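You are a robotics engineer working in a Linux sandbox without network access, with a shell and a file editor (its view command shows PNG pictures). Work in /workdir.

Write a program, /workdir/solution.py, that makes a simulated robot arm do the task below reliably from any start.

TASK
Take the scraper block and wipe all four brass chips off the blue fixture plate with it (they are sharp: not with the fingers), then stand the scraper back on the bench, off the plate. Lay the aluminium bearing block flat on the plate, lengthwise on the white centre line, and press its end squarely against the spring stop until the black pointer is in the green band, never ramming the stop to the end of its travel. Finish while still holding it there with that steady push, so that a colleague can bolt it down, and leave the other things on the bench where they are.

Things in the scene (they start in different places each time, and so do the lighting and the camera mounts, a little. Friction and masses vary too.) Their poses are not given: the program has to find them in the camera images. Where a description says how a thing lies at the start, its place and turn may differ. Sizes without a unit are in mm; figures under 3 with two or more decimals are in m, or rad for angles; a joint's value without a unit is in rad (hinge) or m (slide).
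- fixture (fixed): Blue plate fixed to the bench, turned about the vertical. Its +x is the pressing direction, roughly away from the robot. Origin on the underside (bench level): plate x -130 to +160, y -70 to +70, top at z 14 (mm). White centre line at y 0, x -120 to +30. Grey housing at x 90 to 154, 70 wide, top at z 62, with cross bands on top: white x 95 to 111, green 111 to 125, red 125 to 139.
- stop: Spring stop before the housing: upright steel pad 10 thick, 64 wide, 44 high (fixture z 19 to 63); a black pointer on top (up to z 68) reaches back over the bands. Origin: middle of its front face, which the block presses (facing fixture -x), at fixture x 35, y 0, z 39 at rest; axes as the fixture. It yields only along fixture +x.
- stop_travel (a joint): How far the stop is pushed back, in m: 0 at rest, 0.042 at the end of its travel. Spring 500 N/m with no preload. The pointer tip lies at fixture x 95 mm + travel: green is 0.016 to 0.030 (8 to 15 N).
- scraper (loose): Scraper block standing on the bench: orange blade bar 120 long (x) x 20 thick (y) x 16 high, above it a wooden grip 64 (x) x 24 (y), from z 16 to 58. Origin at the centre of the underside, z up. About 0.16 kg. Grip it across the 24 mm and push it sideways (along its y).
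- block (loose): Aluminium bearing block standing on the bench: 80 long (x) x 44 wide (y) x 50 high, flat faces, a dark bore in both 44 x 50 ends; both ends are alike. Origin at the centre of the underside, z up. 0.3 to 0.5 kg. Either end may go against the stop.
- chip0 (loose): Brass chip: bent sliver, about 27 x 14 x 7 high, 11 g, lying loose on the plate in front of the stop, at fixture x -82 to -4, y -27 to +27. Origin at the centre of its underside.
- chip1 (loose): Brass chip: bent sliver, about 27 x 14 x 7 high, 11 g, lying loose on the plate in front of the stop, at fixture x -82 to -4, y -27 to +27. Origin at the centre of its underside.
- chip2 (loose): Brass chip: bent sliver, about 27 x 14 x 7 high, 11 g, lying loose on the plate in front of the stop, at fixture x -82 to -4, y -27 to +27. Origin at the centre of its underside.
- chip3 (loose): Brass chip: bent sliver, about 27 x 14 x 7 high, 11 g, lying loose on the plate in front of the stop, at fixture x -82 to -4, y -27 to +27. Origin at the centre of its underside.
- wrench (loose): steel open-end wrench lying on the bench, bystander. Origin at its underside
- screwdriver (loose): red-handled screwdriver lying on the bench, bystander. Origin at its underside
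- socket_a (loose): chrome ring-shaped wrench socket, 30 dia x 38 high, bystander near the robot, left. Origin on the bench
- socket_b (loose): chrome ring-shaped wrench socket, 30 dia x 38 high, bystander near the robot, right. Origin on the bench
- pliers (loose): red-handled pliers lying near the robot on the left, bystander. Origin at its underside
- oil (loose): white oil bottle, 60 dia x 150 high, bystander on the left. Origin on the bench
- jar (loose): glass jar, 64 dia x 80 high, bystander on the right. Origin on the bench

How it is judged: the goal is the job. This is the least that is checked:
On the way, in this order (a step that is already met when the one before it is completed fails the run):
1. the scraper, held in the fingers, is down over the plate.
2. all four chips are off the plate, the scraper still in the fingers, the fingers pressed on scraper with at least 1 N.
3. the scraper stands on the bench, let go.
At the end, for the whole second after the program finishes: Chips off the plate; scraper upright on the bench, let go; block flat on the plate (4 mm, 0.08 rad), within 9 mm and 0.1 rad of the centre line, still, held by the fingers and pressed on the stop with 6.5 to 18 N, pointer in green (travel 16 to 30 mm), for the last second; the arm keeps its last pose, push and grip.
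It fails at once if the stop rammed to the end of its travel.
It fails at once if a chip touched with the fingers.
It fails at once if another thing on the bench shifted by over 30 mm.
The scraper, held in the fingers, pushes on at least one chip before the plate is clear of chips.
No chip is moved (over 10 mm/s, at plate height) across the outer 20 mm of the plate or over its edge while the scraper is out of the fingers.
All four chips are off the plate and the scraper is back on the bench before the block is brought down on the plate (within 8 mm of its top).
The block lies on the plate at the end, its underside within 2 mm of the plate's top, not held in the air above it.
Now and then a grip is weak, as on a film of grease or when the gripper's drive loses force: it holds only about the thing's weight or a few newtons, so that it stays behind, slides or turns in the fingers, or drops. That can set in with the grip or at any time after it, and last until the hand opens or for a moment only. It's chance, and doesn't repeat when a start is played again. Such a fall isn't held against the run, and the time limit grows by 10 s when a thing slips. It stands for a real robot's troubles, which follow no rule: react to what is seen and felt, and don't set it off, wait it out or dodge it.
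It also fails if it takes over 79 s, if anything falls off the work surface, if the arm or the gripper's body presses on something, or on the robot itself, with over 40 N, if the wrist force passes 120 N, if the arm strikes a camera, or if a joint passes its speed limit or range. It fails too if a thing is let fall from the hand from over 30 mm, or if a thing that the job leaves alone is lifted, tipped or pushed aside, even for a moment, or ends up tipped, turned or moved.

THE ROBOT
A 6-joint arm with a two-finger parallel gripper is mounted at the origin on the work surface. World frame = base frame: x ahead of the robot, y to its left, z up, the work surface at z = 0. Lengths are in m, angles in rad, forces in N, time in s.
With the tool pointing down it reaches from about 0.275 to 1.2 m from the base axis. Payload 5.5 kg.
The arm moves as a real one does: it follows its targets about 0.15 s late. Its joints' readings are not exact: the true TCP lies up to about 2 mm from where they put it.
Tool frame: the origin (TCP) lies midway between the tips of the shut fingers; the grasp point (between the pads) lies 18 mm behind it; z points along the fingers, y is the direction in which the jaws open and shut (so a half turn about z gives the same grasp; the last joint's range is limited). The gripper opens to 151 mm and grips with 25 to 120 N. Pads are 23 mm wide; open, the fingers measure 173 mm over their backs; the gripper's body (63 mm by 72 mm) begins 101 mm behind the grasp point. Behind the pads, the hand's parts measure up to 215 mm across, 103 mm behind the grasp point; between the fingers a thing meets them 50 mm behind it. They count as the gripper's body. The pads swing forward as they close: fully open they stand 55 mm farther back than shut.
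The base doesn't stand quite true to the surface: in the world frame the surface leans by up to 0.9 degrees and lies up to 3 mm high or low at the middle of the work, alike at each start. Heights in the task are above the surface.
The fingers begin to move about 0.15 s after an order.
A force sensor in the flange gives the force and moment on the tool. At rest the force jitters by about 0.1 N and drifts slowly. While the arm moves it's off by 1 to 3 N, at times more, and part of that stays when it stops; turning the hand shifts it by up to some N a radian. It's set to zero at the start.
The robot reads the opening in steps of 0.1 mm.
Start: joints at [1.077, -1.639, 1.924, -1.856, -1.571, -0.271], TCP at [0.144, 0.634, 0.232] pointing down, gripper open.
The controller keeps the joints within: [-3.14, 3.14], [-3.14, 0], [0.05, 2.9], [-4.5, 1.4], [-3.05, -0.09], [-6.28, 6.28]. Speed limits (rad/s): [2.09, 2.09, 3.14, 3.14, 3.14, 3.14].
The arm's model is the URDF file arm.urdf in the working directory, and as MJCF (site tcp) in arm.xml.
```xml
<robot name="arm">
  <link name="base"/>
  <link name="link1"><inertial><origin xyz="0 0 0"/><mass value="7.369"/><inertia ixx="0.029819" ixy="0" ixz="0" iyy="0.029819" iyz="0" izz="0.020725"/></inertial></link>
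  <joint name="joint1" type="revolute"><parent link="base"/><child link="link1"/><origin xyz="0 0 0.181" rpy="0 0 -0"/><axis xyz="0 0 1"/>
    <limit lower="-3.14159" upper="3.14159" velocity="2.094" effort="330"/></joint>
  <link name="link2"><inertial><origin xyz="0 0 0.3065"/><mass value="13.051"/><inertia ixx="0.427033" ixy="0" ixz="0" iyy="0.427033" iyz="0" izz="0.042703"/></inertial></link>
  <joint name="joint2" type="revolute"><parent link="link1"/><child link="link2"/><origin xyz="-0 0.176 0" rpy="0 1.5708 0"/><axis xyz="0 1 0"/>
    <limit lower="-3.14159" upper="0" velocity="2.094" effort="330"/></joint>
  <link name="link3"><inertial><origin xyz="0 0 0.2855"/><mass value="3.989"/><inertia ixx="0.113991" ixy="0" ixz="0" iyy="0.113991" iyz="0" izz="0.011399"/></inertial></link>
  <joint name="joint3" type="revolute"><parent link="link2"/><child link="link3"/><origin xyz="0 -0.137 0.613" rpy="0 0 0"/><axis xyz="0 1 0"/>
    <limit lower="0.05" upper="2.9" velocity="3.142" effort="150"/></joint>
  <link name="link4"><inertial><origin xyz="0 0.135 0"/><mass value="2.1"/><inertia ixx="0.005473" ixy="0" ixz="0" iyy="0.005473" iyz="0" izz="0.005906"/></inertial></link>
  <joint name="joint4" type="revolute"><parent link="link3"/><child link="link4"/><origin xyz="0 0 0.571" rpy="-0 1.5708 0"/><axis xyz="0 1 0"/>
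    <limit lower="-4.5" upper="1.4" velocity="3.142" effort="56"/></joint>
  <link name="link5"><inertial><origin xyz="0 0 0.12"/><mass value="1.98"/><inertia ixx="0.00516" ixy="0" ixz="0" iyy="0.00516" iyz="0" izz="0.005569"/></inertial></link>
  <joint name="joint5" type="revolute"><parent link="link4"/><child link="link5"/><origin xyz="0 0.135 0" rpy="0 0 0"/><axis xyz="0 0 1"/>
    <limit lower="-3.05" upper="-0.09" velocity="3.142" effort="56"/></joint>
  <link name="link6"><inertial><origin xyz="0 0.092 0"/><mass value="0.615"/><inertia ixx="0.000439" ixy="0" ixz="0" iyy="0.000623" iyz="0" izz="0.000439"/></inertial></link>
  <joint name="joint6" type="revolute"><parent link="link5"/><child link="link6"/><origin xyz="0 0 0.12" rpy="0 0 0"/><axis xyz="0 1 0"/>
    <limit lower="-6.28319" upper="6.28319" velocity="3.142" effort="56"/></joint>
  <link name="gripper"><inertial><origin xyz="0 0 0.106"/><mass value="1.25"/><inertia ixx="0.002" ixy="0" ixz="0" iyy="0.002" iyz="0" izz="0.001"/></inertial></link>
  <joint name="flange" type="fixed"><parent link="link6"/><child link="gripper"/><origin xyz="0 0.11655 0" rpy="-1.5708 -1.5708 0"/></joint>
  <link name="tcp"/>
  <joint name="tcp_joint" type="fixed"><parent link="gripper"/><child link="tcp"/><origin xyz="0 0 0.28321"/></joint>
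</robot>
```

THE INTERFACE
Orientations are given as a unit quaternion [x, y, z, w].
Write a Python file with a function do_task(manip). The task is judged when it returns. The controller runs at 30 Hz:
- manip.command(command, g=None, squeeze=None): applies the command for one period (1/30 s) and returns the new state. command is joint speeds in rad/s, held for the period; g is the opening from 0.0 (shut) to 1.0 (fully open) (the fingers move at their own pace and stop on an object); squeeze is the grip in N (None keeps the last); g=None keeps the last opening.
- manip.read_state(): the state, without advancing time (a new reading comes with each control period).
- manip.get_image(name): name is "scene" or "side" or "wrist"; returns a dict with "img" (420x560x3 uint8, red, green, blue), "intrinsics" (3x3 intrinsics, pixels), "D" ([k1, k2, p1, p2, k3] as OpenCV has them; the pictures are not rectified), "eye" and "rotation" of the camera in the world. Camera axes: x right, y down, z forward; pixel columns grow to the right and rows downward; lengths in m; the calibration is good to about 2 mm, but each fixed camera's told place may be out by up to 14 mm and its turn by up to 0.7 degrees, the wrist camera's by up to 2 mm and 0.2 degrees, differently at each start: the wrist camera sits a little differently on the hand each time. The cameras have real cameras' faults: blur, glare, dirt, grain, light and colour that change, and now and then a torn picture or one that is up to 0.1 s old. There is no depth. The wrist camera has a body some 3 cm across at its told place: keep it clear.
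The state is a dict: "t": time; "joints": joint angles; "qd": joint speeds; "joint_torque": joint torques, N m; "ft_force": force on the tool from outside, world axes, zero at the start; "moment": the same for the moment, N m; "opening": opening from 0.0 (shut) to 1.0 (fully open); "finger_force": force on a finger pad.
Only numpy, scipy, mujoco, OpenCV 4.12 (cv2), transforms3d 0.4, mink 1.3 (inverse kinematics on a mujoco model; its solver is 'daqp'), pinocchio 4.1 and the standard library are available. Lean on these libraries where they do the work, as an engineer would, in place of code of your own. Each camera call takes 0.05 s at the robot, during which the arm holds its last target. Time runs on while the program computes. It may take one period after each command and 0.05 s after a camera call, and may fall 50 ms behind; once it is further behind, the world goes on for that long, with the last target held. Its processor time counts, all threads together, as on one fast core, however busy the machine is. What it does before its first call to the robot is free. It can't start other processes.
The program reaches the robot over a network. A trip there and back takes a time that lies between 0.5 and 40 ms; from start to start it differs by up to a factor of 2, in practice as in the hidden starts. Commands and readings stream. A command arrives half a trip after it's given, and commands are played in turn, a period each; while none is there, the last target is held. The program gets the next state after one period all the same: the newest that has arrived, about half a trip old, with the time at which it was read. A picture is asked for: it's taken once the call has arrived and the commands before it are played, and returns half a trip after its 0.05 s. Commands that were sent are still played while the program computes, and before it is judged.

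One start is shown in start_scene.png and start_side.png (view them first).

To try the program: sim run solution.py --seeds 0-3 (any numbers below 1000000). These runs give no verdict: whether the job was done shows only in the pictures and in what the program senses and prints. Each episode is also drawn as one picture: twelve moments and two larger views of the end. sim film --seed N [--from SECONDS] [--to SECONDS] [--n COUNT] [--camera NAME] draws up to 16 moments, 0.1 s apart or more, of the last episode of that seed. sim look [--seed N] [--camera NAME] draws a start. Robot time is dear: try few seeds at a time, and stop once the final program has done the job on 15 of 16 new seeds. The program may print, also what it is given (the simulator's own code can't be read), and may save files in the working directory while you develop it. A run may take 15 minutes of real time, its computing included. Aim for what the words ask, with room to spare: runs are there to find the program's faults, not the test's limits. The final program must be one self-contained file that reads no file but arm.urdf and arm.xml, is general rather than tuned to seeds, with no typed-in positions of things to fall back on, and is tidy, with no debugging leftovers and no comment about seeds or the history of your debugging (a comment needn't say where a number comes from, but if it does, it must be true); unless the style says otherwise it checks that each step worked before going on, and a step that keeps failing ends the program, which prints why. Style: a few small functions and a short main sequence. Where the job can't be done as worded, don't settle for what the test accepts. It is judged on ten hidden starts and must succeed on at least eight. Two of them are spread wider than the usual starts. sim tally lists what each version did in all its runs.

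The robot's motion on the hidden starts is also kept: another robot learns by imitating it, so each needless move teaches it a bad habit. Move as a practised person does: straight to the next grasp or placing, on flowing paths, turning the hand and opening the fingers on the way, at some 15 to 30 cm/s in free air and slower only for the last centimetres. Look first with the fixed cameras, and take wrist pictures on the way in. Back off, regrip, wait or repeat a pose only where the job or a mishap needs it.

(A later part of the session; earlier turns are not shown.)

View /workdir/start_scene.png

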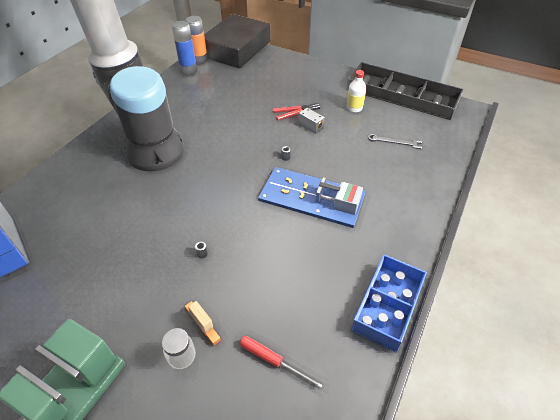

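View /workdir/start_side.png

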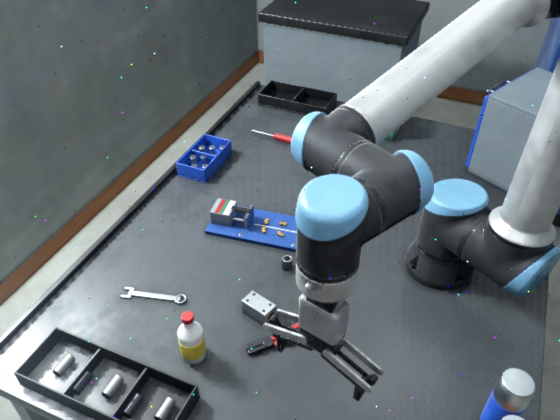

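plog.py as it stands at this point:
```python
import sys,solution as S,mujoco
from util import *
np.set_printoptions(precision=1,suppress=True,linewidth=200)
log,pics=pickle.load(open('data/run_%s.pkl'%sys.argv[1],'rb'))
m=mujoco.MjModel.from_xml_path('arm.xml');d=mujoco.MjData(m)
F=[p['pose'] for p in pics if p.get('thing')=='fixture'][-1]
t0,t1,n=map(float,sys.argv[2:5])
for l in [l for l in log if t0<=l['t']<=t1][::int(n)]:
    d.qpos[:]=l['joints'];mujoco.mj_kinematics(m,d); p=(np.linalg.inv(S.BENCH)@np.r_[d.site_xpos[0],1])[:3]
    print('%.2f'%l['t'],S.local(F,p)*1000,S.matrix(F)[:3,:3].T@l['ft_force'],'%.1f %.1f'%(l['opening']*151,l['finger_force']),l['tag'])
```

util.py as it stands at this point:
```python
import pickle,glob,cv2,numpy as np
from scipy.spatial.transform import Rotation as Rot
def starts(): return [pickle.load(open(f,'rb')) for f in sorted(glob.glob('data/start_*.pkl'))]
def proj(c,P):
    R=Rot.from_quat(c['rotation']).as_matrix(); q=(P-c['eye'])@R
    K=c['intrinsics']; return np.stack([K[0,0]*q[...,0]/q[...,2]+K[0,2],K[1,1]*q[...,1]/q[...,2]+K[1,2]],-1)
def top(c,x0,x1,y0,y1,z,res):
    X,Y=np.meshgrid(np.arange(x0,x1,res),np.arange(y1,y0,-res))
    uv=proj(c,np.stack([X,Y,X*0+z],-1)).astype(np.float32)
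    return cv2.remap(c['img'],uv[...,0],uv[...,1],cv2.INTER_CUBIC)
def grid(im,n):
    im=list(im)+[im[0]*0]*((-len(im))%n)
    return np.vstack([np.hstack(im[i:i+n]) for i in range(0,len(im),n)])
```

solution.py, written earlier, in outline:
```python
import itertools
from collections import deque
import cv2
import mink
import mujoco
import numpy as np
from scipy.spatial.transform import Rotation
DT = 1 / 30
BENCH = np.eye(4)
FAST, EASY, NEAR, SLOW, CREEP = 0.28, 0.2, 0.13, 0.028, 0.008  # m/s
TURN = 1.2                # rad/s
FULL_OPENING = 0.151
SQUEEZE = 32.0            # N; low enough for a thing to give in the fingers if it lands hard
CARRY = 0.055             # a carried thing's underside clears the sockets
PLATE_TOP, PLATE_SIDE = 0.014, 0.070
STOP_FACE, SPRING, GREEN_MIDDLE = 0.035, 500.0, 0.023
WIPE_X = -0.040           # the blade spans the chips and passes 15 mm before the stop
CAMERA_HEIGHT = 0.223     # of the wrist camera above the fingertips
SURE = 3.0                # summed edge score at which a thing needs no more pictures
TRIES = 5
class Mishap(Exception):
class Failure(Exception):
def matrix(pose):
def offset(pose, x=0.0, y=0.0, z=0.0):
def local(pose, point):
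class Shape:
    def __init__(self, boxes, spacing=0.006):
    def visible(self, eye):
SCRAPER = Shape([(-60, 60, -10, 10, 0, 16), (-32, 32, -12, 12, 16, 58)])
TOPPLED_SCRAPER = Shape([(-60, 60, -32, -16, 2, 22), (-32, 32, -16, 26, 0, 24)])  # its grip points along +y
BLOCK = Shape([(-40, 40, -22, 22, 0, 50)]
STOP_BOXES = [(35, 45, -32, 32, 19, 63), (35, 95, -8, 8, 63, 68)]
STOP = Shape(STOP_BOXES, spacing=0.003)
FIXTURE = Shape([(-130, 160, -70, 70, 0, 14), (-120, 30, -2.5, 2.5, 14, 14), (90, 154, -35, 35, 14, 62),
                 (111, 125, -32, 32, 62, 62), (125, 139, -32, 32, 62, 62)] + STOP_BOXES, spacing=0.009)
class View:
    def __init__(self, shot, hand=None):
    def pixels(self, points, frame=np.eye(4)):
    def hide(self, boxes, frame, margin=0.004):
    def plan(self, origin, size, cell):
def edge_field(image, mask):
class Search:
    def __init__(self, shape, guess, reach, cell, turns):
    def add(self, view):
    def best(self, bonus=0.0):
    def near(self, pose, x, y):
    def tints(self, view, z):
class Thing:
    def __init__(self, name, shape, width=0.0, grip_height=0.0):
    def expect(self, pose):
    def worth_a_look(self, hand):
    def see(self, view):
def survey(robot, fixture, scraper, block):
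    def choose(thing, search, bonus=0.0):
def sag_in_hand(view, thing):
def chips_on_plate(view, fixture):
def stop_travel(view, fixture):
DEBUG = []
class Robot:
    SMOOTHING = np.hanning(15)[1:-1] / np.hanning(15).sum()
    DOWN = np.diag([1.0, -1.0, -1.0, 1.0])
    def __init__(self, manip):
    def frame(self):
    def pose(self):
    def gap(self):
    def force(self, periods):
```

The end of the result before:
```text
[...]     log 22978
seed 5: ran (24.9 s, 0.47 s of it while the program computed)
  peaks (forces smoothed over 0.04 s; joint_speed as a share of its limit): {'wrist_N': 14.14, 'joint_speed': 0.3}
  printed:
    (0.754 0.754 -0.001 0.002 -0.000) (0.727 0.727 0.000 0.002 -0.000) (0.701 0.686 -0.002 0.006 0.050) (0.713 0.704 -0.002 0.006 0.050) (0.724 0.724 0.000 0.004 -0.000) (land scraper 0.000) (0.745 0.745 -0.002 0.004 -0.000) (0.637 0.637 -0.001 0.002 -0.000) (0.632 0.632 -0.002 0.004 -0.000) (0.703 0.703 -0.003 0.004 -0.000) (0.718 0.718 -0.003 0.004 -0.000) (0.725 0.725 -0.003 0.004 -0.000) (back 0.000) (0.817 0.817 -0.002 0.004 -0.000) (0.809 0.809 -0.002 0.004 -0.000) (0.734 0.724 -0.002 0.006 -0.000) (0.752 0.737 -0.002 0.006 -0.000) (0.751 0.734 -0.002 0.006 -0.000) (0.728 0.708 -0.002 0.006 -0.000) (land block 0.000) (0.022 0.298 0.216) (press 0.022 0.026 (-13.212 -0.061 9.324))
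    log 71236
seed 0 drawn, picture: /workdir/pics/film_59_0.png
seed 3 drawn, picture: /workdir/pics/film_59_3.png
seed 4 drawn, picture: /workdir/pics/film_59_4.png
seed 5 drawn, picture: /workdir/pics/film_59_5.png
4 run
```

```bash
cd /workdir; python plog.py 55179 21.2 24.5 2; python plog.py 71236 20.5 24 3; cat > t5.py <<'E'
import solution as S,mujoco
from util import *
m=mujoco.MjModel.from_xml_path('arm.xml');d=mujoco.MjData(m)
def hand(p):
    d.qpos[:]=p['st']['joints'];mujoco.mj_kinematics(m,d);T=np.eye(4);T[:3,:3]=d.site_xmat[0].reshape(3,3);T[:3,3]=d.site_xpos[0]
    return np.linalg.inv(S.BENCH)@T@S.Robot.DOWN
if __name__=='__main__':
  ims=[]
  for k in('71448','55179','22978','71236'):
    log,pics=pickle.load(open('data/run_%s.pkl'%k,'rb'))
    P=[p for p in pics if 'press' in p['tag']]; Q=[p for p in pics if 'put_back' in p['tag']]
    for p,sh,g in [(P[1],S.BLOCK,.02),(P[3],S.BLOCK,.02),(P[-1],S.BLOCK,.02),(Q[1],S.SCRAPER,.026),(Q[-1],S.SCRAPER,.026)]:
        v=S.View(p,hand(p)); im=cv2.resize(p['img'],None,fx=2,fy=2,interpolation=cv2.INTER_CUBIC)
        eye=np.linalg.solve(v.hand,np.r_[v.eye,1])[:3]; print(eye.round(4),end=' ')
        for q in v.pixels(sh.points[sh.visible(eye+[0,0,g])]-[0,0,g],v.hand): cv2.circle(im,tuple(np.rint(q*2+.5).astype(int).tolist()),1,(255,0,0),-1)
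        ims.append(im[140:660,380:700])
  cv2.imwrite('pics/t.png',grid(ims,5)[:,:,::-1])
E
python t5.py
```

View /workdir/pics/t.png

```text
21.22 [-68.4 288.7  21.7] [ 0.1 -1.4 -0.7] 68.0 0.0 persist/place_block/pick/grip/settle/tick
21.28 [-68.4 288.7  20.7] [-0.4 -1.9 -0.2] 68.0 0.0 persist/place_block/pick/grip/settle/tick
21.35 [-68.3 288.8  20.3] [-0.  -1.9 -0.3] 68.0 0.0 persist/place_block/pick/grip/close_on/tick
21.42 [-68.3 288.8  20.1] [ 0.4 -2.1 -0.1] 68.0 0.0 persist/place_block/pick/grip/close_on/tick
21.48 [-68.3 288.8  20. ] [ 0.6 -2.2 -0.6] 62.9 0.0 persist/place_block/pick/grip/close_on/tick
21.55 [-68.3 288.8  20. ] [ 0.3 -2.1 -0.3] 52.4 0.0 persist/place_block/pick/grip/close_on/tick
21.62 [-68.1 288.8  20.2] [ 0.1 -2.6  4. ] 43.0 33.1 persist/place_block/pick/grip/close_on/tick
21.68 [-67.9 288.9  20.3] [ 0.4 -1.9  3.7] 43.0 35.2 persist/place_block/pick/grip/close_on/tick
21.75 [-67.9 288.9  20.3] [ 0.4 -1.8  3.2] 43.0 35.2 persist/place_block/press/lay_on_plate/go/tick
21.82 [-68.  288.9  20.3] [ 1.6 -1.4  0.2] 43.0 34.8 persist/place_block/press/lay_on_plate/go/tick
21.88 [-68.4 288.7  20.6] [ 0.8 -1.6 -2.9] 43.4 20.4 persist/place_block/press/lay_on_plate/go/tick
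21.95 [-68.6 288.7  22.7] [-0.2 -2.  -2.5] 43.6 14.4 persist/place_block/press/lay_on_plate/go/tick
22.02 [-68.7 288.7  27.4] [ 0.1 -0.7 -4.3] 43.6 12.5 persist/place_block/press/lay_on_plate/go/tick
22.08 [-68.6 288.6  34.9] [ 0.2 -0.8 -2.3] 43.6 10.2 persist/recover/touch_down/go/tick
22.15 [-68.  288.7  41.7] [ 0.5 -2.  -0.4] 43.6 8.1 persist/recover/touch_down/go/tick
22.22 [-67.9 288.6  45. ] [-0.2 -1.2 -1.1] 43.1 12.2 persist/recover/touch_down/go/tick
22.28 [-68.  288.6  46. ] [ 0.4 -0.7 -1.1] 42.7 13.6 persist/recover/touch_down/go/tick
22.35 [-68.  288.7  45.9] [ 0.  -1.1  1.7] 42.6 14.4 persist/recover/touch_down/go/tick
22.42 [-68.  288.7  45.1] [-0.1 -1.6  2. ] 42.6 17.7 persist/recover/touch_down/go/tick
22.48 [-68.  288.7  43.7] [-0.6 -2.2  2.6] 42.7 20.9 persist/recover/touch_down/go/tick
22.55 [-68.  288.7  42. ] [ 0.6 -2.8  1.4] 43.1 15.3 persist/recover/touch_down/go/tick
22.62 [-68.  288.7  40.2] [ 0.5 -2.8  1.1] 43.3 13.8 persist/recover/touch_down/go/tick
22.68 [-68.1 288.7  38.4] [ 0.2 -3.1  1.6] 43.3 13.8 persist/recover/touch_down/go/tick
22.75 [-68.1 288.7  36.5] [ 1.4 -2.3  1.2] 43.4 13.8 persist/recover/touch_down/go/tick
22.82 [-68.1 288.7  34.7] [ 0.4 -2.3  1. ] 43.4 13.7 persist/recover/touch_down/go/tick
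22.88 [-68.1 288.7  32.9] [ 0.3 -2.3  0.9] 43.4 13.7 persist/recover/touch_down/go/tick
22.95 [-68.1 288.7  31. ] [ 1.2 -2.5  1.9] 43.5 13.8 persist/recover/touch_down/go/tick
23.02 [-68.1 288.7  29.2] [ 1.6 -2.8  0.4] 43.5 13.8 persist/recover/touch_down/go/tick
23.08 [-68.1 288.7  27.4] [ 0.8 -2.1  0.7] 43.5 13.8 persist/recover/touch_down/go/tick
23.15 [-68.1 288.7  25.8] [ 0.9 -2.2  0.6] 43.6 13.8 persist/recover/touch_down/go/tick
23.22 [-68.1 288.7  24.4] [ 1.2 -1.9  0.8] 43.6 13.7 persist/recover/touch_down/go/tick
23.28 [-68.1 288.7  23.3] [ 1.2 -2.   0.6] 43.6 13.7 persist/recover/touch_down/go/tick
23.35 [-68.1 288.7  22.4] [ 1.1 -2.7  0.8] 43.6 13.8 persist/recover/touch_down/go/tick
23.42 [-68.1 288.7  21.8] [ 0.9 -2.7  0.4] 43.6 13.8 persist/recover/touch_down/go/tick
23.48 [-68.1 288.7  21.2] [ 0.9 -2.   0.4] 43.6 13.8 persist/recover/touch_down/go/tick
23.55 [-68.1 288.7  20.6] [ 1.  -2.2  0.6] 43.6 13.8 persist/recover/touch_down/go/tick
23.62 [-68.1 288.7  20.1] [ 0.9 -2.3  0.4] 43.6 13.8 persist/recover/touch_down/go/tick
23.68 [-68.1 288.7  19.6] [ 0.7 -2.2  0.4] 43.6 13.8 persist/recover/touch_down/go/tick
23.75 [-68.1 288.7  19. ] [ 0.5 -1.9  0.7] 43.6 13.8 persist/recover/touch_down/go/tick
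23.82 [-68.1 288.7  18.5] [ 0.3 -1.7  1. ] 43.7 13.8 persist/recover/touch_down/go/tick
23.88 [-68.1 288.7  18. ] [ 0.1 -1.8  1.3] 43.7 13.8 persist/recover/touch_down/go/tick
23.95 [-68.1 288.7  17.4] [ 0.  -1.7  1.5] 43.7 13.8 persist/recover/touch_down/go/tick
24.02 [-68.1 288.7  16.9] [ 0.5 -1.9  1.3] 43.7 13.8 persist/recover/touch_down/go/tick
24.08 [-68.1 288.7  16.4] [ 1.  -1.6  0.6] 43.7 13.8 persist/recover/let_go/wait/tick
24.15 [-68.2 288.7  16.5] [ 0.5 -1.5 -1.7] 43.7 13.5 persist/recover/let_go/wait/tick
24.22 [-68.1 288.7  16.7] [-0.1 -1.4 -0.4] 48.7 0.0 persist/recover/let_go/wait/tick
24.28 [-68.1 288.7  16.8] [ 0.2 -1.4 -0.2] 59.4 0.0 persist/recover/find_again/wait/tick
24.35 [-68.1 288.7  16.9] [ 0.2 -1.  -0.4] 61.8 0.0 persist/recover/find_again/wait/tick
24.42 [-68.1 288.7  16.9] [-0.1 -1.1 -0.4] 66.9 0.0 persist/recover/find_again/go/tick
24.48 [-68.1 288.7  17. ] [-0.1 -1.3 -0.4] 73.8 0.0 persist/recover/find_again/go/tick
20.51 [-18.5 -29.3  75.6] [ 4.8 -1.1 -4.5] 43.1 34.2 persist/place_block/press/lay_on_plate/go/tick
20.61 [-17.3 -15.   72.5] [ 4.3  0.8 -4. ] 43.1 34.2 persist/place_block/press/lay_on_plate/touch_down/go/tick
20.71 [-16.9  -5.6  66. ] [ 3.8 -2.1 -5. ] 43.1 34.2 persist/place_block/press/lay_on_plate/touch_down/go/tick
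20.81 [-17.1  -1.6  57.8] [ 2.4 -1.1 -5.7] 43.1 34.2 persist/place_block/press/lay_on_plate/touch_down/go/tick
20.91 [-17.5  -0.4  51.3] [ 3.9 -1.9 -4.1] 43.1 34.2 persist/place_block/press/lay_on_plate/touch_down/go/tick
21.01 [-17.5  -0.1  47. ] [ 4.1 -1.7 -4.3] 43.1 34.2 persist/place_block/press/lay_on_plate/touch_down/go/tick
21.11 [-17.5   0.   43.8] [ 4.5 -1.1 -3.8] 43.1 34.2 persist/place_block/press/lay_on_plate/touch_down/go/tick
21.21 [-17.5   0.   41. ] [ 4.5 -1.9 -3.9] 43.1 34.2 persist/place_block/press/lay_on_plate/touch_down/go/tick
21.31 [-17.5   0.   38.5] [ 4.8 -0.9 -4. ] 43.1 34.2 persist/place_block/press/lay_on_plate/touch_down/go/tick
21.41 [-17.5   0.   36.8] [ 4.4 -0.7 -3.8] 43.1 34.2 persist/place_block/press/lay_on_plate/touch_down/go/tick
21.51 [-17.5   0.   35.6] [ 4.1 -1.  -4.4] 43.1 34.2 persist/place_block/press/lay_on_plate/touch_down/go/tick
21.61 [-17.5   0.   34.7] [ 4.  -1.4 -4.1] 43.1 34.2 persist/place_block/press/lay_on_plate/touch_down/go/tick
21.71 [-17.1   0.   34.1] [ 2.8 -1.1  4.7] 43.1 35.2 persist/place_block/press/advance/go/tick
21.81 [-16.9  -0.   34.2] [ 5.  -1.   0.8] 43.1 34.9 persist/place_block/press/advance/go/tick
21.91 [-17.   -0.   34.2] [ 2.8 -1.5  2. ] 43.1 34.9 persist/place_block/press/advance/go/tick
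22.01 [-16.3   0.   34.2] [ 3.1 -1.5  1.3] 43.1 34.9 persist/place_block/press/advance/go/tick
22.11 [-14.5   0.   34.2] [ 3.  -0.7  0.3] 43.1 34.8 persist/place_block/press/advance/go/tick
22.21 [-12.    0.   34.2] [ 3.7 -0.8 -0.6] 43.1 34.7 persist/place_block/press/advance/go/tick
22.31 [-9.3  0.1 34.2] [ 3.3 -0.5 -1. ] 43.1 34.7 persist/place_block/press/advance/go/tick
22.41 [-6.4  0.  34.2] [ 3.7 -1.1 -0.6] 43.1 34.6 persist/place_block/press/advance/go/tick
22.51 [-3.5  0.  34.2] [ 1.2 -2.2  0. ] 43.1 34.6 persist/place_block/press/advance/go/tick
22.61 [-0.6  0.  34.2] [-0.5 -1.4  1.6] 43.1 34.8 persist/place_block/press/advance/go/tick
22.71 [ 2.3  0.  34.2] [-1.6 -1.3  2.9] 43.1 34.9 persist/place_block/press/advance/go/tick
22.81 [ 5.1  0.  34.2] [-2.9 -1.4  5.1] 43.1 35.1 persist/place_block/press/advance/go/tick
22.91 [ 8.   0.  34.2] [-5.1 -2.2  6.3] 43.1 35.2 persist/place_block/press/advance/tick
23.01 [10.8 -0.  34.2] [-5.9 -1.8  6.6] 43.1 35.2 persist/place_block/press/advance/tick
23.11 [13.4 -0.  34.2] [-7.2 -2.6  6.9] 43.1 35.3 persist/place_block/press/advance/tick
23.21 [15.3 -0.  34.2] [-8.4 -2.7  7.7] 43.1 35.2 persist/place_block/press/advance/tick
23.31 [16.3 -0.  34.3] [-9.3 -2.8  6.5] 43.1 35.2 persist/place_block/press/advance/tick
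23.41 [16.6 -0.  34.3] [-8.7 -3.   5.5] 43.1 35.1 persist/place_block/press/advance/tick
[0.0744 0.0028 0.2205] [0.0771 0.0061 0.223 ] [ 0.0839 -0.0027  0.2232] [0.0839 0.01   0.2224] [0.0761 0.0067 0.2232] [0.0839 0.0089 0.2208] [0.0824 0.0091 0.2234] [ 0.0839 -0.0027  0.2232] [0.0839 0.01   0.2224] [0.0844 0.0116 0.2234] [0.0875 0.0114 0.2206] [0.0835 0.0132 0.223 ] [ 0.0839 -0.0027  0.2232] [0.0839 0.01   0.2224] [0.0793 0.0034 0.2254] [ 0.0845 -0.0137  0.2209] [ 0.0841 -0.0167  0.223 ] [ 0.0839 -0.0027  0.2232] [ 0.0839 -0.0153  0.2224] [ 0.094  -0.0109  0.2233]
```

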